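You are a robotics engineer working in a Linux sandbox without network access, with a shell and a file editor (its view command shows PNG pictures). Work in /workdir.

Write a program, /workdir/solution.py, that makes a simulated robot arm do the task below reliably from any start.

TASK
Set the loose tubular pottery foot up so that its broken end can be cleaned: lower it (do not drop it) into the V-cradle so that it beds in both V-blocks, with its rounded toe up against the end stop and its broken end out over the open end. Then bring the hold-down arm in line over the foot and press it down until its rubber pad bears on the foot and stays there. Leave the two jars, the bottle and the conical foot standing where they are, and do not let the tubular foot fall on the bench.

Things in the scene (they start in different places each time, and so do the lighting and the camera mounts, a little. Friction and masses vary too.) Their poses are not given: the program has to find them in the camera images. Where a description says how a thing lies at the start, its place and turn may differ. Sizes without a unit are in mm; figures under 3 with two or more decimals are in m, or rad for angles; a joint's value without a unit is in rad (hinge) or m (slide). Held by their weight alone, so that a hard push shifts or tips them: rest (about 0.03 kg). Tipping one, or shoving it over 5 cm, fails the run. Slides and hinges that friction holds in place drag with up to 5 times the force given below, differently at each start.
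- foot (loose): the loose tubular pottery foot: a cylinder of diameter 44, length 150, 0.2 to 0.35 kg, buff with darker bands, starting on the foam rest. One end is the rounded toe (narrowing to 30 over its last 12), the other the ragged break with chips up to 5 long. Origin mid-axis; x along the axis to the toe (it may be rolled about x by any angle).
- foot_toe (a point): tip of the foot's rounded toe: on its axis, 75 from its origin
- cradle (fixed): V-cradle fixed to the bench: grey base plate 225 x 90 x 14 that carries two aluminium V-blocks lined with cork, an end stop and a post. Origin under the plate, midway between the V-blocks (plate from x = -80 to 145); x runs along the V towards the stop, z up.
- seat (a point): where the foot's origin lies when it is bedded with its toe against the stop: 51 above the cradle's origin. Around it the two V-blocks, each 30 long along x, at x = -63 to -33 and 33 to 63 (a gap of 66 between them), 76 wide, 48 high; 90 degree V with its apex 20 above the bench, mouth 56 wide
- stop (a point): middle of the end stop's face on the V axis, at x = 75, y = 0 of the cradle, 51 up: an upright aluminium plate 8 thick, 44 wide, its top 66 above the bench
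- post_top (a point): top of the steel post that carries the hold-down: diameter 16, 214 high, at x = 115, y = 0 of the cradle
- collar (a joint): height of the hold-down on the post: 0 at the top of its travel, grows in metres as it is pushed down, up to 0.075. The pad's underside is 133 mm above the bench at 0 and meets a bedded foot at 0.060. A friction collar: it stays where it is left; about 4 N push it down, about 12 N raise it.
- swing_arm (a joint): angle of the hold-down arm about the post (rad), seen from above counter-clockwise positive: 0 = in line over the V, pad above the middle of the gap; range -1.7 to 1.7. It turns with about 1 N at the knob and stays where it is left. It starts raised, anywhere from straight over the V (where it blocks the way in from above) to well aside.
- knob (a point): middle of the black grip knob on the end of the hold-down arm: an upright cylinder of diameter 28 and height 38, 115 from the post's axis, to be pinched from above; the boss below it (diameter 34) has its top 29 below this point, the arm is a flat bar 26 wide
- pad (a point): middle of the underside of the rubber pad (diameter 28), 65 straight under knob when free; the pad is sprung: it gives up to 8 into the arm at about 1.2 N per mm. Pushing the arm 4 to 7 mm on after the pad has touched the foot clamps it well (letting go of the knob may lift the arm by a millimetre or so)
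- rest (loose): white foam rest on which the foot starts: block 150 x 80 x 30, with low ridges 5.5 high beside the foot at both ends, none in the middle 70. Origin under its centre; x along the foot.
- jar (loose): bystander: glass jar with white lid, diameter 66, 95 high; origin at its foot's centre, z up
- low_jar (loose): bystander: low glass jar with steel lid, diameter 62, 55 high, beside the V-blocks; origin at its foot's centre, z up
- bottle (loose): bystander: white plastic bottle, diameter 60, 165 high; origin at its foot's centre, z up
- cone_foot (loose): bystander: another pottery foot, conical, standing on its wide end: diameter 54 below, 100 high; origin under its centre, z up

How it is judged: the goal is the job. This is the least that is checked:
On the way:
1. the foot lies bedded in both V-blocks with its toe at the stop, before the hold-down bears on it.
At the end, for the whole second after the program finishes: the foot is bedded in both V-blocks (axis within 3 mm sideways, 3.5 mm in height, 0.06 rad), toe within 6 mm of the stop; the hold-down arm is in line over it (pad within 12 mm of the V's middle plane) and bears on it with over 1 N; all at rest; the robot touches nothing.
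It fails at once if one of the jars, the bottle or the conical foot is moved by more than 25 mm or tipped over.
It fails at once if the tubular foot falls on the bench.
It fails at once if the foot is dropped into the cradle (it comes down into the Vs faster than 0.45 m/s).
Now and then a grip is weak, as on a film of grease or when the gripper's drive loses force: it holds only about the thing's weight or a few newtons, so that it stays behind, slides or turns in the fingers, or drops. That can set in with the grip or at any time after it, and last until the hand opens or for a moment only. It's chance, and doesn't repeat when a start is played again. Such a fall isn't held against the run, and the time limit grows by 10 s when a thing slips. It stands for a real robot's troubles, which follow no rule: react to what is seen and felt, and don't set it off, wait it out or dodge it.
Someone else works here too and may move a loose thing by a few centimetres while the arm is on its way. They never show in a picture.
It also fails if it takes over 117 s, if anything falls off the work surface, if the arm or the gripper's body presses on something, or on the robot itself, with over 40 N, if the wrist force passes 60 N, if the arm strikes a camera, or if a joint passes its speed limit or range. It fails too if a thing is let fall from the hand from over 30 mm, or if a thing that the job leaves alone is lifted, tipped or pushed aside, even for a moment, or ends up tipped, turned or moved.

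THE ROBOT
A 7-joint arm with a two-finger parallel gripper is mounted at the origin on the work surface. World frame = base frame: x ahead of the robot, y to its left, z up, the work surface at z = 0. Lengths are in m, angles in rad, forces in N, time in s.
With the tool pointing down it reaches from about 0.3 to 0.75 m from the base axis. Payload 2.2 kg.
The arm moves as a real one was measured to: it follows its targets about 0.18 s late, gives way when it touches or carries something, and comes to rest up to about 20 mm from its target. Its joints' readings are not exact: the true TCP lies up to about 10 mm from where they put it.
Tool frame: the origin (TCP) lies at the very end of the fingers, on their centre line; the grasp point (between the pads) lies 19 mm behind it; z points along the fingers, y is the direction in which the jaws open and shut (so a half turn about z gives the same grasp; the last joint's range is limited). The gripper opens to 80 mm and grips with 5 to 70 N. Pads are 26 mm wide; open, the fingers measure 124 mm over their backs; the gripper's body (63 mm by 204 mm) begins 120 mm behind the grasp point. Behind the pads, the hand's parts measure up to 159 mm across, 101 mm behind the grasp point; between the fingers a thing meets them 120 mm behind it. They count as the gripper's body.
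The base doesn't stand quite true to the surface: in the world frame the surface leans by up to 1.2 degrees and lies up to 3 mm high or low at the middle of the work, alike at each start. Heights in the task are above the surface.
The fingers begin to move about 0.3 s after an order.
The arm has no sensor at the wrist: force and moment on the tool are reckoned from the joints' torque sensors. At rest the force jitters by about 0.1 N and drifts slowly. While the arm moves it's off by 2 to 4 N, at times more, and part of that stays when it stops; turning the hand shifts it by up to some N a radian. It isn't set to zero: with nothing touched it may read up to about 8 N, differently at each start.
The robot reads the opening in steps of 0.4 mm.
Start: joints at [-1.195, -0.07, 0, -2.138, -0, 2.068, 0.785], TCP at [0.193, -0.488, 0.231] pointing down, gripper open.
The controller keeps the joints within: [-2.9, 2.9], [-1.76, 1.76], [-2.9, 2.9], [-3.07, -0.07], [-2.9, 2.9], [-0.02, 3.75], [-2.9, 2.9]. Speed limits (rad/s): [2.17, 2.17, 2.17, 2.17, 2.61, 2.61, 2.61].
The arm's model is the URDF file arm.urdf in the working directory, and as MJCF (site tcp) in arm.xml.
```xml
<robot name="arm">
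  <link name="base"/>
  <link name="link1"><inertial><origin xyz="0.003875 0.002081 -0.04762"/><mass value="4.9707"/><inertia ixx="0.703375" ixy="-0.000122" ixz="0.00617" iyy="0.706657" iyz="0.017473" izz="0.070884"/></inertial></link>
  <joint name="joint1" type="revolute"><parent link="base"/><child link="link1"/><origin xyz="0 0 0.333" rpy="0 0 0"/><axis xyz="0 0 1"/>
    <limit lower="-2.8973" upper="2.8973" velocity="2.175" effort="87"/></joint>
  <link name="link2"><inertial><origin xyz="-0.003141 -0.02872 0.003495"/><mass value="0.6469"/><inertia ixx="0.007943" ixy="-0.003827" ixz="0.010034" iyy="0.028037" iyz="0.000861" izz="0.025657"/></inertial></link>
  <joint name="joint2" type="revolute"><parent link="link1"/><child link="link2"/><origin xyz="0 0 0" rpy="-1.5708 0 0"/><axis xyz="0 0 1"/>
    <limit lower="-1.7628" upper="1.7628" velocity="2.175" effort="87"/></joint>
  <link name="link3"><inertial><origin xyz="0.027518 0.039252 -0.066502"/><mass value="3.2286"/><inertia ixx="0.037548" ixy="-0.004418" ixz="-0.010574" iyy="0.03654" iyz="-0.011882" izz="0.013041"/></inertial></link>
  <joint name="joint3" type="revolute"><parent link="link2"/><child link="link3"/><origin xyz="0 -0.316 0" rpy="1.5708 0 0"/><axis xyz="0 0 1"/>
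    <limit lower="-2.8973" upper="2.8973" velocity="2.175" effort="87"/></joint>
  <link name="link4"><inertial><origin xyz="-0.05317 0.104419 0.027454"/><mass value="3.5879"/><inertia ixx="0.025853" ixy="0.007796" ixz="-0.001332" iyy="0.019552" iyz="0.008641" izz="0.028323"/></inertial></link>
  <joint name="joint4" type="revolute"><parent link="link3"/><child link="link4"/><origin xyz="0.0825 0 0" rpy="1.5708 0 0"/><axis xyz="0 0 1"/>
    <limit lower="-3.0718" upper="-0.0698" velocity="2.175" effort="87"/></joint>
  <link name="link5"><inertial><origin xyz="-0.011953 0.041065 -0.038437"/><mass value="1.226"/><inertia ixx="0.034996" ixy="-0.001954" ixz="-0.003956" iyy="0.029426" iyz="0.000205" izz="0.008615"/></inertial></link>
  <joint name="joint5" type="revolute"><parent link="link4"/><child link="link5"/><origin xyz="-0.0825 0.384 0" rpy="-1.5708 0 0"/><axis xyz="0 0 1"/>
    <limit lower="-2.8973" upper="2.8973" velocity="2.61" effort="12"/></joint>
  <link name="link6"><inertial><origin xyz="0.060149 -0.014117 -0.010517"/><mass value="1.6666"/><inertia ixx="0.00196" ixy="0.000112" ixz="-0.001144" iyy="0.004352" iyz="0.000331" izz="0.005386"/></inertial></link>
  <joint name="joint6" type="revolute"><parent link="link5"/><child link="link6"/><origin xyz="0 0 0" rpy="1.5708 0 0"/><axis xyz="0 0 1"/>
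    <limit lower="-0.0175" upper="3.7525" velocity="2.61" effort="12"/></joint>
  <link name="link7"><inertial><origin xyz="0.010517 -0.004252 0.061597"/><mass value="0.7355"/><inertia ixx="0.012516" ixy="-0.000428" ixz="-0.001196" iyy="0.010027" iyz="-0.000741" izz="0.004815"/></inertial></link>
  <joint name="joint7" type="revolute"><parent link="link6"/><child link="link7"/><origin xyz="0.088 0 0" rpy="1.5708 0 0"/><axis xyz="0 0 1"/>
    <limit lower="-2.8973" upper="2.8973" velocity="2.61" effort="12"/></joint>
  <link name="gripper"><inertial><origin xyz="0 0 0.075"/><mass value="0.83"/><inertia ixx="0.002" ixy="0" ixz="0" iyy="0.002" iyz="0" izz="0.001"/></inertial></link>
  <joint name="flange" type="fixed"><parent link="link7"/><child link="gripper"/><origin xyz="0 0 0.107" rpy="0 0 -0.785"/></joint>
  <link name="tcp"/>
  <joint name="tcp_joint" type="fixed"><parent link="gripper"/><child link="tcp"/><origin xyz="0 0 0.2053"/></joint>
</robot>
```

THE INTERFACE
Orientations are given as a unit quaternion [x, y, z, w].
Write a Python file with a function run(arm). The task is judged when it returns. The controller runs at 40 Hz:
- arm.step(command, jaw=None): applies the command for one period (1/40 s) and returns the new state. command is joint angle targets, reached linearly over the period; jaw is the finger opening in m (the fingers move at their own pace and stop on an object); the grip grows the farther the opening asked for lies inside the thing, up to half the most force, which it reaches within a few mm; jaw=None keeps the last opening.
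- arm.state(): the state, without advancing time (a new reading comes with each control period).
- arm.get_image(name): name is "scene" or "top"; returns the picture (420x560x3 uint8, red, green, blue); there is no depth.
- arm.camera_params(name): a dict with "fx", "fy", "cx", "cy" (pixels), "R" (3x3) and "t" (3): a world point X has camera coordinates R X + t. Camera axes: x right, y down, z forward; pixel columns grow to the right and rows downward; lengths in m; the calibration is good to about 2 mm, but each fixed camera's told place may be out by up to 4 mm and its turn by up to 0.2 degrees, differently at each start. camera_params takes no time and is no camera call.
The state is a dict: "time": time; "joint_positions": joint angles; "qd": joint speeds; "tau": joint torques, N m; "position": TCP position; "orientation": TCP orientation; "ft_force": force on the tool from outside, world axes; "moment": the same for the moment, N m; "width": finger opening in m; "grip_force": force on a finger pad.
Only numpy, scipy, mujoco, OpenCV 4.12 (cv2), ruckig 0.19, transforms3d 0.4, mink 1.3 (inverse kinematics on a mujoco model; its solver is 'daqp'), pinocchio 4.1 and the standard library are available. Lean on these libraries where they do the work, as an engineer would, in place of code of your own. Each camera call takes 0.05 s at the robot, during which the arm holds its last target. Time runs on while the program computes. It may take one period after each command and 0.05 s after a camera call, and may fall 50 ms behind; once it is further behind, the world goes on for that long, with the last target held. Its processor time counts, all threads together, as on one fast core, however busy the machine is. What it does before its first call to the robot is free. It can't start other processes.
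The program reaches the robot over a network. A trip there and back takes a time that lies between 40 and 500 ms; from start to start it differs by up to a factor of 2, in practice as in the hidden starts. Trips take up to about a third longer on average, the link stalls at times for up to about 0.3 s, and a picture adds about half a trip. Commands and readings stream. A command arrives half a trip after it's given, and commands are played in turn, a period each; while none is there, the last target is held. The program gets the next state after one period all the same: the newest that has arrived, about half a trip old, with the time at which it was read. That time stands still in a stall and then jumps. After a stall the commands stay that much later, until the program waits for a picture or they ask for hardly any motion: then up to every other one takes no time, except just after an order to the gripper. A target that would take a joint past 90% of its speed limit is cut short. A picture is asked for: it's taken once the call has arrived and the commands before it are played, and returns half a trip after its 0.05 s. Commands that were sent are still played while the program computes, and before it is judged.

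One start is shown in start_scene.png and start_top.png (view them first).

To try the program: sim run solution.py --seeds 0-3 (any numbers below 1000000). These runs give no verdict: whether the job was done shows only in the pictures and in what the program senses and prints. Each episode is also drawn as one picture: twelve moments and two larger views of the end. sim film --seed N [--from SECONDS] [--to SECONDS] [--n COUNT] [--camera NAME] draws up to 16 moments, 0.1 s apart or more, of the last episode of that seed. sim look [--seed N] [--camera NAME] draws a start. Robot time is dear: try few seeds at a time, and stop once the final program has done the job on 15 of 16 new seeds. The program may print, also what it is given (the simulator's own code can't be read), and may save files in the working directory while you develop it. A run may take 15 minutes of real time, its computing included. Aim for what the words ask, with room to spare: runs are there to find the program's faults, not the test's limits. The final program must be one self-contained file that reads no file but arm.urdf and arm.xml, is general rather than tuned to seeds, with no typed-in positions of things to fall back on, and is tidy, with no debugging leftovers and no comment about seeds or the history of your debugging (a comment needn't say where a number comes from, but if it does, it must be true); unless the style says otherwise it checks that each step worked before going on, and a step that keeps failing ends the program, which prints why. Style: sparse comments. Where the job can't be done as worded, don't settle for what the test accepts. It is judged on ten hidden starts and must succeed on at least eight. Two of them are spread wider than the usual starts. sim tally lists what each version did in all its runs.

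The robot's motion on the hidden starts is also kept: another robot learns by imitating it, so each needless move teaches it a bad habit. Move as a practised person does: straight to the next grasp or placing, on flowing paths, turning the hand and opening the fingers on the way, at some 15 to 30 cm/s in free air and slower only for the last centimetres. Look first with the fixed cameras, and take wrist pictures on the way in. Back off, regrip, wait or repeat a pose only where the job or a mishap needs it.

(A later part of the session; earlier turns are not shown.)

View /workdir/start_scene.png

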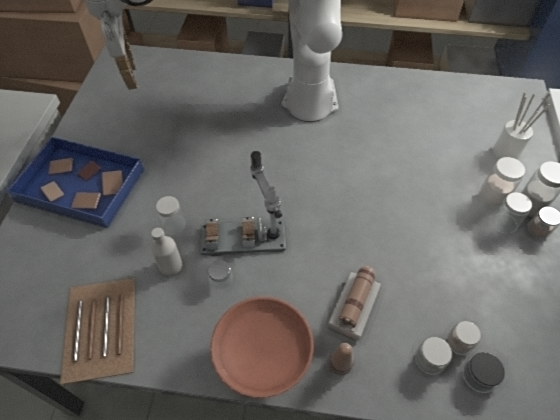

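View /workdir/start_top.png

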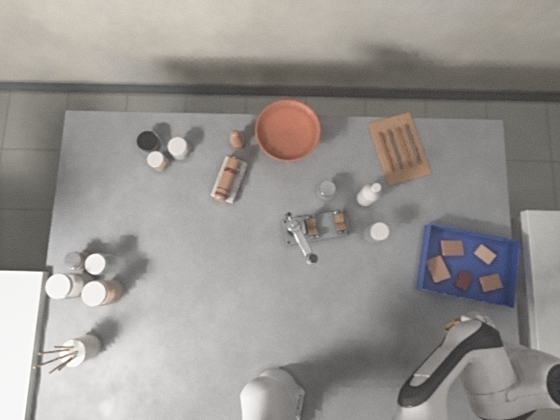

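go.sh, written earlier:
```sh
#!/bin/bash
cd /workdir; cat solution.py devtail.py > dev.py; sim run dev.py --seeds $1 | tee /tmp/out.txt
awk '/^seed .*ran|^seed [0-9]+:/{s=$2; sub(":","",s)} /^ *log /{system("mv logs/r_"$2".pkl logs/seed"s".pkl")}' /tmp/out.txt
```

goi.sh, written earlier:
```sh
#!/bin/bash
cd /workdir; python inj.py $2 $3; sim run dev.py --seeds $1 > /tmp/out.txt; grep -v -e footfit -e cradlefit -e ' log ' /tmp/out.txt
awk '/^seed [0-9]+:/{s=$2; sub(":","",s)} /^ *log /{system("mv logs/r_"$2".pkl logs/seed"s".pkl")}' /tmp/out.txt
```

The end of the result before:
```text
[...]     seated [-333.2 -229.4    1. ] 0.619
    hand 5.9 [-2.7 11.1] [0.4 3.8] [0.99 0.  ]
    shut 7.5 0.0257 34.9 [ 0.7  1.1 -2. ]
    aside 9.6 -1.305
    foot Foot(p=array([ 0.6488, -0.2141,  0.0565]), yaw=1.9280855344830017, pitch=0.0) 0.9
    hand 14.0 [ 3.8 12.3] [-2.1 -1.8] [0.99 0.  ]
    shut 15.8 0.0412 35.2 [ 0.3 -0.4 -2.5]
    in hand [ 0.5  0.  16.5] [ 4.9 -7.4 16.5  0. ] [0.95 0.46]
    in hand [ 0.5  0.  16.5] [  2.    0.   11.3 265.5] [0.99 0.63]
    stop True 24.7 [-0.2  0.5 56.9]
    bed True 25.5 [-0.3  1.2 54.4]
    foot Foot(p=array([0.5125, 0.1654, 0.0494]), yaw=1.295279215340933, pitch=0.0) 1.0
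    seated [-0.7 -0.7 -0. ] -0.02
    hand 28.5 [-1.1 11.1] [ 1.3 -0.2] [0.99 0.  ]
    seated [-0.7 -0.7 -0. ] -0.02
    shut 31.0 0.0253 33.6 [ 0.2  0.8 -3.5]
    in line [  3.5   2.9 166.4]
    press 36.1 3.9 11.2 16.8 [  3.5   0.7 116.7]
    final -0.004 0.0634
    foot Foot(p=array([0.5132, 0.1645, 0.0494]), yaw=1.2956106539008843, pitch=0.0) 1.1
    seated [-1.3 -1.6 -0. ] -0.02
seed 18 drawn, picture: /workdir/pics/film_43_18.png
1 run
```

```bash
cd /workdir && cat solution.py
```

```bash
cd /workdir && ls; cat go.sh goi.sh inj.py devtail.py replay.py t7.py pics.py; sim tally
```

```text
"""Bed the tubular pottery foot in the V-cradle and clamp it with the hold-down."""
import copy
import itertools
from dataclasses import dataclass, replace

import cv2
import mink
import mujoco
import numpy as np
import ruckig
from scipy.signal import fftconvolve
from scipy.spatial.transform import Rotation

cv2.setNumThreads(1)

AHEAD, LEFT, UP = np.eye(3)


class Mishap(Exception):
    """A step did not work; it may be tried again."""


class Stuck(Exception):
    """The job cannot go on."""


def rot(yaw, pitch=0.0, roll=0.0):
    return Rotation.from_euler("ZYX", [yaw, pitch, roll]).as_matrix()


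def wrap(angle):
    return (angle + np.pi) % (2 * np.pi) - np.pi


# Shapes, given in mm. A part is (corners of a convex body, warmth of colour, darkness).

RING = np.c_[np.cos(np.arange(16) * np.pi / 8), np.sin(np.arange(16) * np.pi / 8), np.zeros(16)]


def box(xs, ys, zs):
    return np.array(list(itertools.product(xs, ys, zs))) / 1000


def upright(x, y, *levels):
    return np.vstack([RING * r + (x, y, z) for z, r in levels]) / 1000


def lying(*levels):
    return upright(0, 0, *levels)[:, [2, 0, 1]]


def placed(parts, R, p):
    return [(points @ R.T + p, warm, dark) for points, warm, dark in parts]


BLOCKS = ((-63, -33), (33, 63))
BASE = (
    [(upright(x, y, (14, 4), (16, 4)), 0, 0.7) for x in (-69.5, 135) for y in (-35.5, 35.5)]
    + [(upright(115, 0, (14, 16), (27, 16)), 0, 0.8)]
    + [(box(xs, (-38, 38), (14, 48)), 0, 0) for xs in BLOCKS]
    + [(np.vstack([box(xs, [0], [20]), box(xs, [y], [46])]), 1, 0) for xs in BLOCKS for y in (-26, 26)]
    + [(upright(x, y, (48, 3.2)), 0, 0.6) for x in (-48, 48) for y in (-32, 32)]
    + [(box((75, 83), (-22, 22), (14, 66)), 0, 0), (upright(115, 0, (27, 8), (80, 8)), 0, 0)]
)
HOLD_DOWN = [
    (upright(-115, 0, (135, 13), (143, 13)), 0, 1.2),
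    (upright(0, 0, (136, 15), (149, 15)), 0, 0.9),
    (upright(0, 0, (149, 18), (174, 18)), 0, 0),
    (lying((33.5, 8.7), (42, 8.7)) + 0.1605 * UP, 0, 0.8),
    (box((-115, 0), (-13, 13), (155, 167)), 0, 0),
    (upright(-115, 0, (152, 17), (171, 17)), 0, 0),
    (upright(0, 0, (174, 8), (214, 8)), 0, 0),
    (upright(-115, 0, (179, 12.2), (215, 12.2), (217.5, 10.4)), 0, 0.8),
]
FOOT = [(lying((a, 21.6), (b, 21.6)), 1, dark) for a, b, dark in
        ((-76.5, -38.3, 0), (-38.3, -23.4, 0.6), (-23.4, 35.2, 0), (35.2, 38.9, 0.6), (38.9, 51.3, 0), (51.3, 60.6, 0.6))]
FOOT.append((lying((60.6, 21.6), (63, 21.6), (70, 20), (73.5, 15)), 1, 0))
FINGER = np.vstack([box((-x, x), (0, back), [z])
                    for x, back, z in ((13, 1, 0), (11.7, 20.5, -34.5), (10.7, 38.8, -81), (10.7, 40.4, -117))])
HAND = [(np.vstack([box((-16.7, 16.7), (-94, 94), [-137.3]), box((-21.4, 21.4), (-102, 102), (-172, -200)),
                    box((-23.4, 23.4), (-50, 50), (-172, -200))]), 0, 0),
        (upright(0, 0, (-205, 44), (-330, 44)), 0, 0)]
# The hand's tilt from what its joints read, about the radial and tangential axes, as fitted to pictures.
HAND_TILT = np.array([0.017, 0.007, 0])

# The bottle and the tall jar: their outlining circles as (height, radius), and the least match that counts.
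STANDING = ((((165, 15), (115, 30), (0, 30)), 0.27), (((95, 33),), 0.44))

POST = 0.115 * AHEAD
SEAT = 0.051 * UP
LYING_HEIGHTS = np.array([0.022, 0.052])
KNOB_HEIGHT = 0.198
PAD_TOUCH = 0.060
ALL_COLLARS = np.arange(0, 0.075, 0.005)
WORK_MIDDLE = 0.5 * AHEAD


@dataclass
class Foot:
    p: np.ndarray
    yaw: float
    pitch: float = 0.0

    @property
    def axis(self):
        return rot(self.yaw, self.pitch)[:, 0]

    def parts(self, view):
        R = rot(self.yaw, self.pitch)
        return placed(FOOT if (view.eye - self.p) @ R[:, 0] > 0 else FOOT[::-1], R, self.p)


@dataclass
class Cradle:
    xy: np.ndarray
    yaw: float
    lean: tuple = (0.0, 0.0)
    swing: float = 0.0
    collar: float = 0.0

    def __post_init__(self):
        self.R = rot(0, *self.lean) @ rot(self.yaw)
        self.p = np.r_[self.xy, self.bench(self.xy)]

    def bench(self, p):
        return -self.R[:2, 2] @ (p[:2] - WORK_MIDDLE[:2])

    def world(self, points):
        return points @ self.R.T + self.p

    def local(self, points):
        return (points - self.p) @ self.R

    def knob(self, swing):
        return self.world(POST - rot(swing) @ POST + (KNOB_HEIGHT - self.collar) * UP)

    def base(self):
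        return placed(BASE, self.R, self.p)

    def hold_down(self):
        return placed(HOLD_DOWN, self.R @ rot(self.swing), self.world(POST - self.collar * UP))


def hand_parts(view, R, p, width):
    """The far finger, the near finger, then the hand and wrist."""
    R = Rotation.from_rotvec(rot(np.arctan2(p[1], p[0])) @ HAND_TILT).as_matrix() @ R
    near = np.sign((view.eye - p) @ R[:, 1])
    fingers = [((FINGER + width / 2 * LEFT) * (1, side, 1), 0.9, 0) for side in (-near, near)]
    return placed(fingers + HAND, R, p)


# Vision: paint the shapes as a camera would see them and move them until they match the picture.

COLOUR_BLUR = 1.6
DETAIL_BLUR = 3.0
CELL = 0.004
GRID = np.stack(np.meshgrid(np.arange(0.16, 0.86, CELL), np.arange(-0.6, 0.6, CELL), [0.0], indexing="ij"), -1)[:, :, 0]


def blur(image, sigma):
    return cv2.GaussianBlur(image, (0, 0), sigma, borderType=cv2.BORDER_REPLICATE) if sigma else image


class View:
    """A picture as two layers: warmth of colour, and dark detail."""

    def __init__(self, image, camera):
        self.R = np.array(camera["R"])
        self.eye = -self.R.T @ np.array(camera["t"])
        self.f = np.array([camera["fx"], camera["fy"]])
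        self.c = np.array([camera["cx"], camera["cy"]])
        rgb = image.astype(np.float32)
        grey = cv2.cvtColor(rgb, cv2.COLOR_RGB2GRAY) + 5
        chroma = (rgb[..., 0] - 0.5 * (rgb[..., 1] + rgb[..., 2])) / blur(grey, COLOUR_BLUR)
        self.warm = (chroma - np.median(chroma[120:340:4, 120:440:4])) / 0.35
        self.dark = -np.log(grey)
        self.detail = self.dark - blur(self.dark, DETAIL_BLUR)
        self.trust = np.ones_like(grey)

    def project(self, points):
        X = (points - self.eye) @ self.R.T
        return X[..., :2] / X[..., 2:] * self.f + self.c

    def sample(self, layer, points):
        return cv2.remap(layer, self.project(points).astype(np.float32), None, cv2.INTER_LINEAR)

    def window(self, parts, margin):
        uv = self.project(np.vstack([part[0] for part in parts]))
        size = np.array(self.warm.shape[::-1])
        lo = np.clip(uv.min(0) - margin, 0, size - 8).astype(int)
        return lo, np.clip(uv.max(0) + margin, lo + 8, size).astype(int)

    def paint(self, parts, lo, hi, fine):
        """Layers of warmth, darkness and cover; later parts hide earlier ones."""
        w, h = map(int, hi - lo)
        canvas = np.zeros((h * fine, w * fine, 3), np.uint8)
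        for points, warm, dark in parts:
            uv = ((self.project(points) - lo + 0.5) * fine - 0.5) * 16
            cv2.fillConvexPoly(canvas, cv2.convexHull(uv.astype(np.int32)), (200 * warm, 200 * dark, 200), shift=4)
        return cv2.resize(canvas, (w, h), interpolation=cv2.INTER_AREA).astype(np.float32) / 200

    def cover(self, parts, size=7):
        painted = self.paint(parts, np.zeros(2), np.array(self.warm.shape[::-1]), 1)
        return cv2.dilate(painted[..., 2], np.ones((size, size)))

    def without(self, parts, size=7):
        view = copy.copy(self)
        view.trust = self.trust * (1 - self.cover(parts, size))
        return view

    def predict(self, parts, lo, hi, sigma):
        painted = self.paint(parts, lo, hi, 2 if sigma > 1 else 4)
        dark = blur(painted[..., 1], 0.5)
        return blur(np.dstack([blur(painted[..., 0], COLOUR_BLUR), dark - blur(dark, DETAIL_BLUR)]), sigma)


def fit(views, scene, start, steps, blurs, spread=np.inf, layers=(0.7, 1)):
    """Robust Gauss-Newton, coarse to fine. scene(view, x) gives (all parts, the parts of interest).

    Returns x and the correlation of each layer, averaged over the views.
    """
    x, steps = np.array(start, float), np.array(steps)
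    prior = (0.3 * steps / spread) ** 2
    for sigma in blurs:
        rows, errors, match = [], [], np.zeros(2)
        for view in views:
            parts, wanted = scene(view, x)
            lo, hi = view.window(wanted, 6 + 2 * sigma)
            crop = np.s_[lo[1]:hi[1], lo[0]:hi[0]]
            seen = blur(np.dstack([view.warm[crop], view.detail[crop]]), sigma)
            trust = view.trust[crop] * (blur(view.paint(wanted, lo, hi, 1)[..., 2], 2 + sigma) > 0.05)
            model = view.predict(parts, lo, hi, sigma)
            slopes = np.stack([view.predict(scene(view, x + d)[0], lo, hi, sigma)
                               - view.predict(scene(view, x - d)[0], lo, hi, sigma) for d in np.diag(steps)], -1) / 2
            for k in np.flatnonzero(layers):
                m, s = trust * model[..., k], trust * seen[..., k]
                gain = max(np.vdot(m, s) / (np.vdot(m, m) + 1e-6), 0.3)
                error = s - gain * m
                weight = layers[k] * trust / np.sqrt(1 + (error / 0.2) ** 2)
                rows.append((gain * weight[..., None] * slopes[:, :, k]).reshape(-1, len(x)))
                errors.append((weight * error).ravel())
                match[k] += np.vdot(m, s) / np.sqrt(np.vdot(m, m) * np.vdot(s, s) + 1e-9) / len(views)
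        A, b = np.vstack(rows), np.concatenate(errors)
        x += steps * np.linalg.solve(A.T @ A + np.diag(prior + 1e-3), A.T @ b - prior * (x - start) / steps)
    return x, match


def warm_spots(views, height, inside, around, count, near=None):
    """The places and headings at which a warm pattern best stands out against grey."""
    warm = sum(view.sample(np.clip(4 * np.abs(view.warm) - 1.6, -1, 1) * view.trust, GRID + height * UP) for view in views)
    u, v = np.meshgrid(*[np.arange(-22, 23) * CELL] * 2, indexing="ij")
    yaws = np.arange(24) * np.pi / 24
    maps = []
    for yaw in yaws:
        x, y = np.abs(u * np.cos(yaw) + v * np.sin(yaw)), np.abs(v * np.cos(yaw) - u * np.sin(yaw))
        pattern = inside(x, y)
        border = around(x, y) & ~pattern
        maps.append(cv2.filter2D(warm, -1, (pattern / pattern.sum() - border / border.sum()).astype(np.float32)))
    best, turn = np.max(maps, 0), np.argmax(maps, 0)
    if near is not None:
        best[np.linalg.norm(GRID[..., :2] - near[:2], axis=-1) > 0.08] = -np.inf
    for _ in range(count):
        cell = np.unravel_index(best.argmax(), best.shape)
        yield GRID[cell] + height * UP, yaws[turn[cell]]
        best[np.linalg.norm(GRID - GRID[cell], axis=-1) < 0.025] = -np.inf


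def find_hold_down(views, cradle, collars, behind=lambda view: [], before=lambda view: []):
    swing, collar = np.meshgrid(np.linspace(-1.7, 1.7, 86), collars)
    score = 0
    for view in views:
        spots = blur(view.dark, 2) - blur(view.dark, 6)
        for radius, height, weight in ((-0.115, 0.202, 1), (0.038, 0.158, 0.5)):
            points = POST + np.stack([radius * np.cos(swing), radius * np.sin(swing), height - collar], -1)
            score = score + weight * view.sample(spots, cradle.world(points))

    def scene(view, x):
        arm = replace(cradle, swing=x[0], collar=x[1]).hold_down()
        return cradle.base() + behind(view) + arm + before(view), arm

    fits = []
    for _ in range(3):
        i = score.argmax()
        fits.append(fit(views, scene, [swing.flat[i], collar.flat[i]], [0.01, 0.002], (2, 1, 0), layers=(0, 1)))
        score[np.abs(swing - swing.flat[i]) < 0.15] = -np.inf
    x, _ = max(fits, key=lambda f: f[1][1])
    return replace(cradle, swing=x[0], collar=x[1])


def find_cradle(top, front):
    """Also returns the shift of the top camera that makes the two cameras agree."""
    views = [top, front]

    def scene(view, x):
        cradle = Cradle(x[:2], x[2], *([x[5:7], *x[7:]] if len(x) > 5 else []))
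        parts = cradle.base() + (cradle.hold_down() if len(x) > 5 else [])
        parts = placed(parts, np.eye(3), np.r_[x[3:5], 0]) if view is top else parts
        return parts, parts

    steps = [0.001, 0.001, 0.015, 0.001, 0.001, 0.005, 0.005, 0.01, 0.002]
    spread = np.array([1, 1, 1, 0.01, 0.01, 0.015, 0.015, 1, 1])
    corks = warm_spots(views, 0.036, lambda x, y: (abs(x - 0.048) < 0.015) & (y < 0.026),
                       lambda x, y: (x < 0.08) & (y < 0.045), 10)
    for p, yaw in corks:
        x, match = max((fit(views, scene, [*p[:2], yaw + flip, 0, 0], steps[:5], (3, 2, 1, 0), spread[:5])
                        for flip in (0, np.pi)), key=lambda f: f[1][1])
        if match[0] < 0.7:
            continue
        arm = find_hold_down(views, Cradle(x[:2], x[2]), ALL_COLLARS[:7])
        x, match = fit(views, scene, [*x, 0, 0, arm.swing, arm.collar], steps, (2, 1, 0, 0), spread)
        print("   cradlefit", np.round(match, 2))  # DEV
        if match[0] > 0.75 and match[1] > 0.3:
            return Cradle(x[:2], x[2], x[5:7], *x[7:]), np.r_[x[3:5], 0]
    raise Stuck("the cradle is not to be seen")


def fit_foot(views, guess, cradle, level):
    """Returns the foot and how well its bands match. If level, it keeps the guess's height and pitch."""
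    free = 3 if level else 5
    behind, before = cradle.base(), cradle.hold_down()
    start = np.array([*guess.p[:2], guess.yaw, guess.p[2], guess.pitch])

    def foot_at(x):
        x = np.r_[x, start[free:]]
        return Foot(x[[0, 1, 3]], x[2], x[4])

    def scene(view, x):
        parts = foot_at(x).parts(view)
        return behind + parts + before, parts

    x, match = fit(views, scene, start[:free], [0.001, 0.001, 0.015, 0.0015, 0.025][:free], (3, 2, 1, 0, 0))
    print("   footfit", np.round(match, 2))  # DEV
    return foot_at(x), match[1] * (match[0] > 0.9)


def foot_guesses(views, height, last):
    if last:
        yield last
    tubes = warm_spots(views, height, lambda x, y: (x < 0.075) & (y < 0.021), lambda x, y: (x < 0.085) & (y < 0.04),
                       2 if last else 4, last and last.p)
    for p, yaw in tubes:
        for along, heading in itertools.product((0, -0.02, 0.02), (yaw, yaw + np.pi)):
            if not last or np.cos(heading - last.yaw) > 0:
                yield Foot(p + along * rot(heading)[:, 0], heading)


def find_foot(views, height, cradle, last=None):
    """Search the whole bench with both views, or around the last known pose, at its height, with one."""
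    best, best_match = None, 0.3
    for guess in foot_guesses(views, height, last):
        foot, match = fit_foot(views, guess, cradle, level=last is not None)
        if match > best_match:
            best, best_match = foot, match
        if match > 0.42:
            break
    return best


def find_standing(views, near):
    """Points on the rims of the tall bystanders that stand near a place."""
    u, v = np.meshgrid(*[np.arange(-50, 51) * CELL] * 2, indexing="ij")
    patch = np.dstack([near[0] + u, near[1] + v, 0 * u])
    offsets = (u + 1j * v)[38:63, 38:63]
    rims = []
    for circles, least in STANDING:
        score = 0
< truncated lines 367-661 >
...round(robot.state["time"], 1), round(robot.width, 4), round(robot.state["grip_force"], 1), np.round((robot.position - robot.pose[:3]) * 1e3, 1))  # DEV
            if not -0.006 < robot.width - width < 0.004:
                return False
            if robot.state["grip_force"] > FIRM_GRIP:
                return True
            shut = robot.jaw
            self.release(width + 0.015)
            robot.jaw = shut
        return False

    def release(self, opening, pose=None):
        """Open the fingers while easing off to `pose`."""
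        robot = self.robot
        robot.jaw, start, lift = opening, robot.pose, robot.lift
        loose = min(robot.width + 0.008, opening - 0.003)
        for u in np.linspace(0, 1, 13)[1:]:
            robot.lift = (1 - u) * lift
            robot.send(start if pose is None else start + (pose - start) * u * u * (3 - 2 * u))
        if not robot.wait(2.5, lambda: robot.width > loose):
            raise Stuck("the fingers do not open")

    # The foot

    def obstacles(self):
        blocks = box(np.r_[-63:-32:10, 33:64:10], (-38, -28, 28, 38), [48])
        stop = box((75, 83), np.r_[-22:23:11], [66])
        arm = [points for points, _, _ in self.cradle.hold_down()]
        return np.vstack([self.cradle.world(np.vstack([blocks, stop, upright(115, 0, (214, 8))])), *arm, *self.standing])

    def plan_grasp(self):
        """The plainest grasp that keeps the hand clear. Returns its pose and the hand's yaw at the cradle."""
        foot, points = self.foot, self.obstacles()
        options = []
        for along, roll in itertools.product((0, -0.008, 0.008, -0.016, 0.016), (0, -0.12, 0.12, -0.24, 0.24)):
            R = rot(foot.yaw, foot.pitch, roll)
            tip = foot.p + along * R[:, 0] - (GRIP_DEPTH - 0.015 * abs(roll)) * R[:, 2]
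            x, y, z = ((points - tip) @ R).T
            heights = (0, 0.035, 0.077, 0.11, 0.111, 0.128, 0.129)
            back = np.interp(z, heights, np.array([3, 20, 38, 40, 46, 46, 68]) / 1000) + self.opening / 2
            side = np.interp(z, heights, np.array([13, 13, 13, 13, 20, 20, 32]) / 1000)
            room = np.max([np.abs(x) - side, np.abs(y) - back, -2 * z], 0).min()
            options.append((4 * max(0.014 - room, 0) + 0.5 * abs(along) + 0.04 * abs(roll), tip, roll))
        _, tip, roll = min(options, key=lambda option: option[0])
        turn = wrap(self.cradle.yaw - foot.yaw)
        ways = []
        for half_turns, extra in itertools.product(range(-3, 4), (0, -2 * np.pi * np.sign(turn))):
            yaw, sign = foot.yaw + half_turns * np.pi, (-1) ** half_turns
            ways.append((np.r_[tip, yaw, sign * foot.pitch, sign * roll], np.r_[self.cradle.p, yaw + turn + extra]))
        grasp, place = min(ways, key=lambda way: wrist_cost(self.robot.pose, way))
        return grasp, place[3]

    def hover(self, grasp):
        self.travel(shifted(grasp, rot(*grasp[3:]) @ UP * 0.10))
        return self.pause_and_look()

    def pick(self):
        """Returns the foot's origin from the fingertips, in the foot's axes, and the hand's yaw for the cradle."""
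        robot = self.robot
        robot.jaw = self.opening
        grasp, _ = self.plan_grasp()
        for _ in range(TRIES):
            view = self.hover(grasp)
            moved = self.follow_foot(view)
            self.locate_hand(view)
            grasp, end_yaw = self.plan_grasp()
            if moved < 0.06 and abs(grasp[3] - robot.pose[3]) < 0.6:
                break
        else:
            raise Mishap("the foot does not lie still")
        above = shifted(grasp, rot(*grasp[3:]) @ UP * 0.055)
        if self.opening == FOOT_OPEN:
            robot.glide(above, grasp, speed=0.15, closing=FOOT_SHUT)
        else:
            robot.glide(above, grasp, speed=0.06)
            if not robot.wait(1.0, lambda: robot.position[2] < grasp[2] + 0.004):
                self.opening = FOOT_TIGHT
                raise Mishap("a finger is stopped short beside the foot")
            robot.jaw = FOOT_SHUT
        if not self.grip(0.044) or robot.position[2] > grasp[2] + 0.008:
            raise Mishap("the fingers have no firm hold of the foot")
        return (self.foot.p - robot.position) @ rot(self.foot.yaw, self.foot.pitch) * (1, 0, 1), end_yaw

    def dropped(self):
        return self.robot.width < 0.038

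    def carry(self, *poses, **options):
        if self.dropped() or not self.robot.glide(*poses, abort=self.dropped, **options) or self.dropped():
            raise Mishap("the foot slipped out of the fingers")

    def look_in_hand(self, held, yaw):
        """Check where the foot sits between the fingers; returns that place and the foot's pitch."""
        robot, view = self.robot, self.pause_and_look()
        view = view.without(self.hand(view)[1:])
        fixture, far = self.cradle.base(), self.hand(view)[:1]

        def scene(view, x):
            foot = Foot(robot.position + rot(yaw) @ x[:3], yaw, x[3]).parts(view)
            return fixture + far + foot + self.cradle.hold_down(), foot

        steps = [0.001, 0.001, 0.002, 0.03]
        firm, slipped = np.array([1, 1, 1e-5, 1e-4]), np.array([1, 1e-5, 1, 1])
        starts = [(firm, 0, 0)] + [(slipped, along, pitch) for pitch in (0, -0.4, 0.4) for along in (0, -0.02, 0.02)]
        for spread, along, pitch in starts:
            x, match = fit([view], scene, [*(held + along * AHEAD), pitch], steps, (3, 2, 1, 0), spread)
            print("in hand", np.round(held * 1e3, 1), np.round(x * 1e3, 1), np.round(match, 2))  # DEV
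            if match[0] > 0.93 and match[1] > 0.3 and abs(x[1]) < 0.006:
                return x[:3], x[3]
        return held, 0.0

    def place(self, held, yaw):
        robot, cradle = self.robot, self.cradle
        taken_at, taken_as = robot.pose, held

        def pose(back, up):
            return np.r_[cradle.world(SEAT - back * AHEAD + up * UP - held), yaw, 0, 0]

        def above_seat():
            return (cradle.local(robot.position) + held - SEAT)[2]

        def losing_it():
            weak = robot.state["grip_force"] < FIRM_GRIP and robot.position[2] < taken_at[2] + 0.04
            return weak or self.dropped()

        def put_back(reason):
            if not self.dropped():
                self.travel(shifted(taken_at, (taken_as - held)[2] * UP), abort=self.dropped)
                self.foot.p = self.foot.p + (held - taken_as)[0] * self.foot.axis
            raise Mishap("the foot slipped out of the fingers" if self.dropped() else reason)

        robot.lift = FOOT_WEIGHT
        if not self.travel(pose(0.010, 0.06), abort=losing_it):
            put_back("the grip went weak")
        held, tilt = self.look_in_hand(held, cradle.yaw)
        if abs(held[0]) > 0.02:
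            put_back("the foot is held too far from its middle")
        crooked, along = abs(tilt) > 0.15, cradle.R[:, 0]
        approach = [pose(0.010, 0.035)]
        for _ in range(2):
            if crooked:
                self.carry(*approach, pose(0.012, -0.03), speed=0.04)
                robot.wait(0.6)
                held, approach = held - above_seat() * UP, []
            self.carry(*approach, pose(0.009, 0.007), speed=0.12)
            at_stop = robot.feel(along, 0.03)
            print("stop", at_stop, round(robot.state["time"], 1), np.round((cradle.local(robot.position) + held) * 1e3, 1))  # DEV
            bedded = robot.feel(-UP, 0.03, along * ((robot.position - robot.pose[:3]) @ along + 0.004))
            print("bed", bedded, round(robot.state["time"], 1), np.round((cradle.local(robot.position) + held) * 1e3, 1))  # DEV
            crooked, approach = above_seat() > 0.006 and not self.dropped(), [pose(0.012, 0.007)]
            if not crooked:
                break
        self.foot = Foot(cradle.world(SEAT), cradle.yaw)
        self.release(FOOT_OPEN, at_height(robot.pose, robot.position[2] - 0.002))

    def seated(self):
        x, y, z = self.cradle.local(self.foot.p) - SEAT
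        print("seated", np.round([x * 1e3, y * 1e3, z * 1e3], 1), round(wrap(self.foot.yaw - self.cradle.yaw), 3))  # DEV
        return -0.0048 < x < 0.004 and abs(y) < 0.006 and abs(z) < 0.006 and abs(wrap(self.foot.yaw - self.cradle.yaw)) < 0.1

    # The hold-down

    def knob_path(self, swing):
        """Poses that pinch the knob across the arm and carry it to the given angle."""
        cradle = self.cradle
        path = np.array([np.r_[cradle.knob(a) - 0.014 * UP, cradle.yaw + a, 0, 0]
                         for a in np.linspace(cradle.swing, swing, 12)])
        return min((path + [0, 0, 0, k * np.pi, 0, 0] for k in range(-3, 4)),
                   key=lambda way: wrist_cost(self.robot.pose, way[[0, -1]]))

    def swing_to(self, swing):
        robot, path = self.robot, self.knob_path(swing)
        robot.jaw = KNOB_OPEN
        above = at_height(path[0], max(path[0, 2] + 0.05, robot.pose[2] - 0.01))
        robot.glide(above, path[0], speed=0.2, radius=0.035, closing=KNOB_SHUT)
        if not self.grip(0.028) or robot.position[2] > path[0, 2] + 0.012:
            raise Mishap("the fingers have no firm hold of the knob")
        robot.glide(*path[1:], speed=0.3)

    def hand_swing(self):
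        x, y, _ = POST - self.cradle.local(self.robot.position)
        return np.arctan2(y, x)

    def aside_angle(self):
        def cost(swing):
            knob = self.cradle.knob(swing)
            x, y, _ = (knob - self.foot.p) @ rot(self.foot.yaw)
            room = max(abs(x) - 0.05, abs(y) - 0.12)
            return (abs(swing - self.cradle.swing) + 100 * max(0.025 - room, 0)
                    + 30 * max(np.linalg.norm(knob[:2]) - 0.69, 0))

        return min((-ASIDE, ASIDE), key=cost)

    def swing_aside(self):
        swing = self.aside_angle()
        self.robot.jaw = KNOB_OPEN
        self.travel(shifted(self.knob_path(swing)[0], 0.06 * UP))
        self.locate_hand(self.pause_and_look())
        self.swing_to(swing)
        self.release(KNOB_OPEN)
        self.cradle.swing = self.hand_swing()
        if abs(self.cradle.swing) < CLEAR_SWING:
            raise Mishap("the hold-down did not swing clear")
        print("aside", round(self.robot.state["time"], 1), round(self.cradle.swing, 3))  # DEV

    def press(self):
        """Push the knob down over the V until the pad's spring is felt giving way."""
        robot, cradle = self.robot, self.cradle
        robot.wait(1.0, lambda: robot.slow and abs(self.hand_swing()) < 0.15)
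        print("in line", np.round(cradle.local(robot.position) * 1e3, 1))  # DEV
        ease = -cradle.R[:, 1] * np.clip(cradle.local(robot.position)[1], -0.012, 0.012)
        touch = robot.position[2] - (PAD_TOUCH - cradle.collar)
        speed, load, zero = 0.0, 0.0, robot.force[2]
        depths, loads = [], []
        for k in range(round(10 / DT)):
            load += 0.3 * (robot.force[2] - zero - load)
            depth = touch - robot.position[2]
            if not depths or depth > depths[-1]:
                depths.append(depth)
                loads.append(load)
            sliding = np.median(np.interp(depth - np.linspace(0.0055, 0.0125, 8), depths, loads))
            earlier = np.interp(depth - 0.0015, depths, loads)
            sprung = load - sliding > PAD_FORCE and earlier - sliding > 2 and depth - depths[0] > 0.0055
            if depth > 0 and (sprung or load > 33):
                print("press", round(robot.state["time"], 1), round(depth * 1e3, 1), round(sliding, 1), round(load, 1), np.round(cradle.local(robot.position) * 1e3, 1))  # DEV
                return
            if depth > 0.03 or load > 38:
                break
            room = robot.pose[2] - touch - 0.010
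            if room > 0:
                robot.lift += 0.15 * (-0.6 * np.clip(load, 0, 22) - robot.lift)
            speed = min(speed + 0.25 * DT, 0.09, np.sqrt(0.016 ** 2 + 0.3 * max(room, 0)))
            robot.send(shifted(robot.pose, -speed * DT * UP + ease * 0.2 * 0.8 ** k))
        raise Mishap("the pad was not felt to meet the foot")

    def clamped(self):
        return self.cradle.collar > PAD_TOUCH - 0.0005 and abs(self.cradle.swing) < 0.08

    def bed_foot(self):
        if self.seated():
            return
        if abs(self.cradle.swing) < CLEAR_SWING:
            self.swing_aside()
        self.place(*self.pick())
        here, knob = self.robot.pose, self.knob_path(0)[0]
        self.robot.glide(at_height(here, 0.12), np.r_[here[:2], knob[2] + 0.062, (here[3] + knob[3]) / 2, 0, 0])
        view = self.pause_and_look()
        self.follow_foot(view)
        if not self.seated():
            raise Mishap("the foot is not bedded against the stop")
        self.locate_hand(view)

    def clamp(self):
        robot = self.robot
        if not self.seated():
            raise Stuck("the foot has left its seat")
        if self.clamped():
            return
        self.swing_to(0)
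        self.press()
        robot.wait(0.2)
        self.release(KNOB_OPEN, shifted(robot.reached, -0.007 * UP))
        robot.glide(shifted(robot.pose, 0.11 * UP))
        view = self.pause_and_look()
        self.cradle = find_hold_down([view], self.cradle, ALL_COLLARS, self.foot.parts, self.hand)
        print("final", round(self.cradle.swing, 3), round(self.cradle.collar, 4))  # DEV
        if not self.clamped():
            raise Mishap("the pad does not bear on the middle of the foot")
        self.follow_foot(view)
        if not self.seated():
            raise Mishap("the foot does not look bedded under the pad")

    def recover(self):
        """Let go and look again: from here if the foot just stayed behind, else from out of the cameras' way."""
        robot, foot = self.robot, self.foot
        self.release(max(robot.width, self.opening), robot.reached)
        if np.linalg.norm((robot.position - foot.p)[:2]) < 0.06 < np.linalg.norm((self.cradle.p - foot.p)[:2]):
            seen = self.see_foot(self.hover(self.plan_grasp()[0]))
            if seen and np.linalg.norm(seen.p - foot.p) < 0.008:
                return
        self.opening = min(self.opening, FOOT_NARROW)
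        drawn_back = np.r_[rot(np.arctan2(robot.pose[1], robot.pose[0])) @ (0.3, 0, 0.28), robot.pose[3], 0, 0]
        self.travel(drawn_back)
        if not self.survey():
            self.travel(self.home)
            if not self.survey():
                raise Stuck("the foot is not to be seen")

    def attempt(self, step):
        for _ in range(TRIES):
            try:
                return step()
            except Mishap as mishap:
                print(f"{self.robot.state['time']:.1f} s: {mishap}")
                reason = mishap
                self.recover()
        raise Stuck(f"{reason}, after {TRIES} tries")

    def run(self):
        if not self.survey():
            raise Stuck("the foot is not to be seen")
        self.attempt(self.bed_foot)
        self.attempt(self.clamp)


def run(arm):
    try:
        Job(arm).run()
    except (Mishap, Stuck) as reason:
        print("Stopped:", reason)
```

```text
arm.urdf
arm.xml
common.py
data
dev.py
devtail.py
diffs.py
exp1.py
exp2.py
exp2_tail.py
fake.py
go.sh
goi.sh
id.pkl
ident.py
ident2.py
inj.py
keep1
logs
looks
mkcam.py
mot.py
pics
pics.py
pl.py
probe.py
replay.py
solution.py
start_scene.png
start_top.png
t1.py
t2.py
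t3.py
t4.py
t5.py
t6.py
t7.py
t8.py
vis.py
#!/bin/bash
cd /workdir; cat solution.py devtail.py > dev.py; sim run dev.py --seeds $1 | tee /tmp/out.txt
awk '/^seed .*ran|^seed [0-9]+:/{s=$2; sub(":","",s)} /^ *log /{system("mv logs/r_"$2".pkl logs/seed"s".pkl")}' /tmp/out.txt
#!/bin/bash
cd /workdir; python inj.py $2 $3; sim run dev.py --seeds $1 > /tmp/out.txt; grep -v -e footfit -e cradlefit -e ' log ' /tmp/out.txt
awk '/^seed [0-9]+:/{s=$2; sub(":","",s)} /^ *log /{system("mv logs/r_"$2".pkl logs/seed"s".pkl")}' /tmp/out.txt
import sys
F={
'bench':'''
_pl=Job.place;n=[0]
def place(self,held,yaw):
    if n[0]:return _pl(self,held,yaw)
    n[0]=1;r=self.robot;p=r.pose.copy();side=rot(self.foot.yaw)[:,1];side=side*-np.sign(side@(self.cradle.p-self.foot.p));r.lift=2.7
    q=shifted(p,side*.073);r.glide(shifted(p,.05*UP),shifted(q,.05*UP),shifted(q,-.018*UP),speed=.1);r.feel(-UP,.025);self.release(.05,r.reached);r.glide(shifted(r.pose,.1*UP))
    raise Mishap("TEST on bench")
Job.place=place
''',
'offcentre':'''
_pg=Job.plan_grasp;_pk=Job.pick;n=[0]
def pg(self):
    g,y=_pg(self);return (shifted(g,-self.foot.axis*.024) if n[0]==0 else g),y
def pk(self):
    h,y=_pk(self)
    if n[0]==0:h=h*[0,1,1];self.foot.p=self.foot.p-self.foot.axis*.024
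    n[0]=1;return h,y
Job.plan_grasp=pg;Job.pick=pk
''',
'short':'''
_f=Robot.feel;n=[0]
def f(self,d,reach,*a):
    n[0]+=1
    if n[0]==1:self.glide(shifted(self.pose,-d*.006));self.wait(.5);return True
    return _f(self,d,reach,*a)
Robot.feel=f
_s0=Job.survey;m=[0]
def sv(self):
    ok=_s0(self)
    if not m[0]:self.foot=Foot(self.foot.p+[.025,.03,0],self.foot.yaw+.25)
    m[0]=1;return ok
Job.survey=sv
''',
'tilt':'''
_pg=Job.plan_grasp
def pg(self):
    g,y=_pg(self);g[4]+=TILT*np.sign(np.cos(g[3]-self.foot.yaw));return g,y
Job.plan_grasp=pg
''',
'press':'''
_pr=Job.press;n=[0]
def pr(self):
    n[0]+=1
    if n[0]>1:return _pr(self)
    self.robot.glide(shifted(self.robot.pose,-(.058-self.cradle.collar)*UP),speed=.05)
Job.press=pr
_r=Job.run
def rr(self):
    _r(self);self.swing_to(self.cradle.swing+.001);r=self.robot;r.wait(.6);f0=r.force[2];z0=r.position[2];out=[]
    for k in range(400):
        r.lift-=.12;r.send(r.pose)
        if k%8==0:out.append((round((z0-r.position[2])*1e3,1),round(r.force[2]-f0,1)))
        if r.force[2]-f0>30:break
    print(out);self.release(.06,shifted(r.reached,-.007*UP));r.glide(shifted(r.pose,.1*UP))
Job.run=rr
'''}
open('dev.py','w').write(open('solution.py').read()+'\nTILT='+(sys.argv[2] if len(sys.argv)>2 else '0')+F[sys.argv[1]]+open('devtail.py').read())

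import pickle,time,traceback
np.set_printoptions(suppress=True,legacy="1.25",precision=4)
_run=run
_R={'log':[],'pics':[]}
_send=Robot.send
def _s(self,pose):
    _send(self,pose);_R['log'].append((self.arm.last,np.r_[self.pose[:3]-self.calibration.offset(self.pose),self.pose[3:]],self.state,self.calibration.x.copy(),self.lift))
Robot.send=_s
class _A:
    def __init__(s,a):s.a=a;s.state=a.state;s.camera_params=a.camera_params
    def step(s,c,j=None):s.last=c;return s.a.step(c,j)
    def get_image(s,n):
        im=s.a.get_image(n);_R['pics'].append((n,im,s.a.state(),len(_R['log'])));return im
def run(arm):
    try:_run(_A(arm))
    except Exception: print(traceback.format_exc())
    _R['cam']={c:arm.camera_params(c) for c in('top','scene')}
    tag=f"{time.time():.2f}";print('log',tag)
    pickle.dump(_R,open(f'logs/r_{tag}.pkl','wb'))
from common import *
import solution as S
class Rep:
    def __init__(s,d):s.d=d;s.i=0;s.st=d['pics'][0][2]
    def state(s):return s.st
    def camera_params(s,n):return s.d['cam'][n]
    def get_image(s,n):
        m,im,st,k=s.d['pics'][s.i];assert m==n;s.i+=1;s.st=st;return im
    def step(s,c,j=None):return s.st
def start(seed):
    d=pickle.load(open(f'logs/seed{seed}.pkl','rb'));a=Rep(d);j=S.Job(a);j.survey();return d,a,j
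from t4 import *
import io,contextlib
from multiprocessing import Pool
def one(s):
    o=io.StringIO()
    with contextlib.redirect_stdout(o):
        cam,im=load(s);j=S.Job(A(cam,im));t=time.process_time()
        try:ok=j.survey()
        except Exception as e:return s,str(e),None
    if not ok:return s,'nofoot '+o.getvalue(),None
    v=S.View(im['scene'],cam['scene']);c=j.cradle;t=time.process_time()-t
    T=np.hstack([overlay(im['scene'],v,c.base()[9:13]+[c.hold_down()[i] for i in(3,7)],(120,100),2),overlay(im['scene'],v,j.foot.parts(v)[1:6:4],(70,100),2)]).copy();cv2.putText(T,str(s),(2,14),0,.5,(0,255,255))
    if abs(c.swing)<S.CLEAR_SWING:sw=j.aside_angle();j.cradle=S.replace(c,swing=sw)
    g,_=j.plan_grasp()
    for r in j.standing:
        q=c.local(r.mean(0))
        if not(-.175<q[0]<-.13 and .035<abs(q[1])<.095):print('odd',s,len(r),q.round(3),np.linalg.norm((r.mean(0)-j.foot.p)[:2]).round(3))
    return s,np.r_[c.xy,c.yaw,c.swing,c.collar,j.foot.p[:2],j.foot.p[2]-c.bench(j.foot.p),S.wrap(j.foot.yaw-c.yaw),j.foot.pitch,np.linalg.norm(g[:2]-j.foot.p[:2]),g[5],t,j.cradle.swing],T,o.getvalue()
with Pool(4) as P:R=P.map(one,range(176))
X=np.array([r[1] for r in R if r[2] is not None]);print(len(X));print(X.min(0).round(3));print(X.max(0).round(3))
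for r in R:
    if r[2] is None or abs(r[1][7]-.052)>1e-4 or r[1][10]>.002 or r[1][11]!=0 or r[1][12]>.7:print(r[0],r[1] if r[2] is None else r[1].round(3))
T=[r[2] for r in R[16:] if r[2] is not None];T+=[T[0]*0]*(-len(T)%40)
for k in range(len(T)//40):cv2.imwrite(f'/tmp/m{k}.png',np.vstack([np.hstack(T[k*40+i*5:k*40+i*5+5]) for i in range(8)]))

import re
for key in('footfit','cradlefit'):
    M=np.array([[float(x) for x in re.findall(key+r' \[(.*?)\]',r[3])[-1].split()] for r in R if r[2] is not None]);print(key,np.sort(M,0)[:6].T,np.argsort(M[:,1])[:6])
print(max(r[3].count('footfit') for r in R))
M=[float(m.split()[1]) for r in R for m in re.findall(r'footfit \[(.*?)\]',r[3])[:-1]];print('rejected',np.sort(M)[-8:])
from common import *
import sys,solution as S
rows=[]
for s in sys.argv[1:]:
    d=pickle.load(open(f'logs/seed{s}.pkl','rb'));T=[]
    for n,im,st,k in d['pics']:
        if n!='scene' or k==0:continue
        v=S.View(im,d['cam'][n]);c=np.round(v.project(st['position']*[1,1,.6]))
        T.append(np.uint8(np.clip(cv2.resize(cv2.getRectSubPix(im,(131,131),tuple(map(float,c))),(390,390),interpolation=cv2.INTER_CUBIC)*1.3,0,255)))
    T+=[T[0]*0]*(-len(T)%5)
    rows+=[np.hstack(T[i:i+5]) for i in range(0,len(T),5)]
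cv2.imwrite('/tmp/b.png',np.vstack(rows)[...,::-1])
versions 1-1: 2 runs
version 2, probe.py: 14 runs, on seeds 2-15; peak wrist force 0 N, highest fall 0 mm, largest shift of a thing to be left alone 0 mm
version 3, exp1.py: 1 runs, on seeds 0; peak wrist force 1 N, highest fall 0 mm, largest shift of a thing to be left alone 0 mm
version 4, exp2.py: 4 runs, on seeds 0,2,4-5; peak wrist force 17 N, highest fall 0 mm, largest shift of a thing to be left alone 0 mm
version 5, dev.py: 2 runs, on seeds 0,2; peak wrist force 15 N, highest fall 0 mm, largest shift of a thing to be left alone 1 mm
version 6, dev.py: 6 runs, on seeds 0-1,3-6; peak wrist force 16 N, highest fall 0 mm, largest shift of a thing to be left alone 7 mm
version 7, dev.py: 8 runs, on seeds 7-14; peak wrist force 17 N, highest fall 0 mm, largest shift of a thing to be left alone 4 mm
version 8, dev.py: 1 runs, on seeds 53; peak wrist force 16 N, highest fall 0 mm, largest shift of a thing to be left alone 0 mm
version 9, dev.py: 1 runs, on seeds 164; peak wrist force 32 N, highest fall 0 mm, largest shift of a thing to be left alone 0 mm
version 10, dev.py: 1 runs, on seeds 92; peak wrist force 15 N, highest fall 1 mm, largest shift of a thing to be left alone 2 mm
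version 11, dev.py: 1 runs, on seeds 16; peak wrist force 4 N, highest fall 0 mm, largest shift of a thing to be left alone 4 mm
version 12, dev.py: 1 runs, on seeds 17; peak wrist force 19 N, highest fall 0 mm, largest shift of a thing to be left alone 0 mm
version 13, dev.py: 1 runs, on seeds 18; peak wrist force 19 N, highest fall 0 mm, largest shift of a thing to be left alone 1 mm
The program as it stands hasn't run.
```

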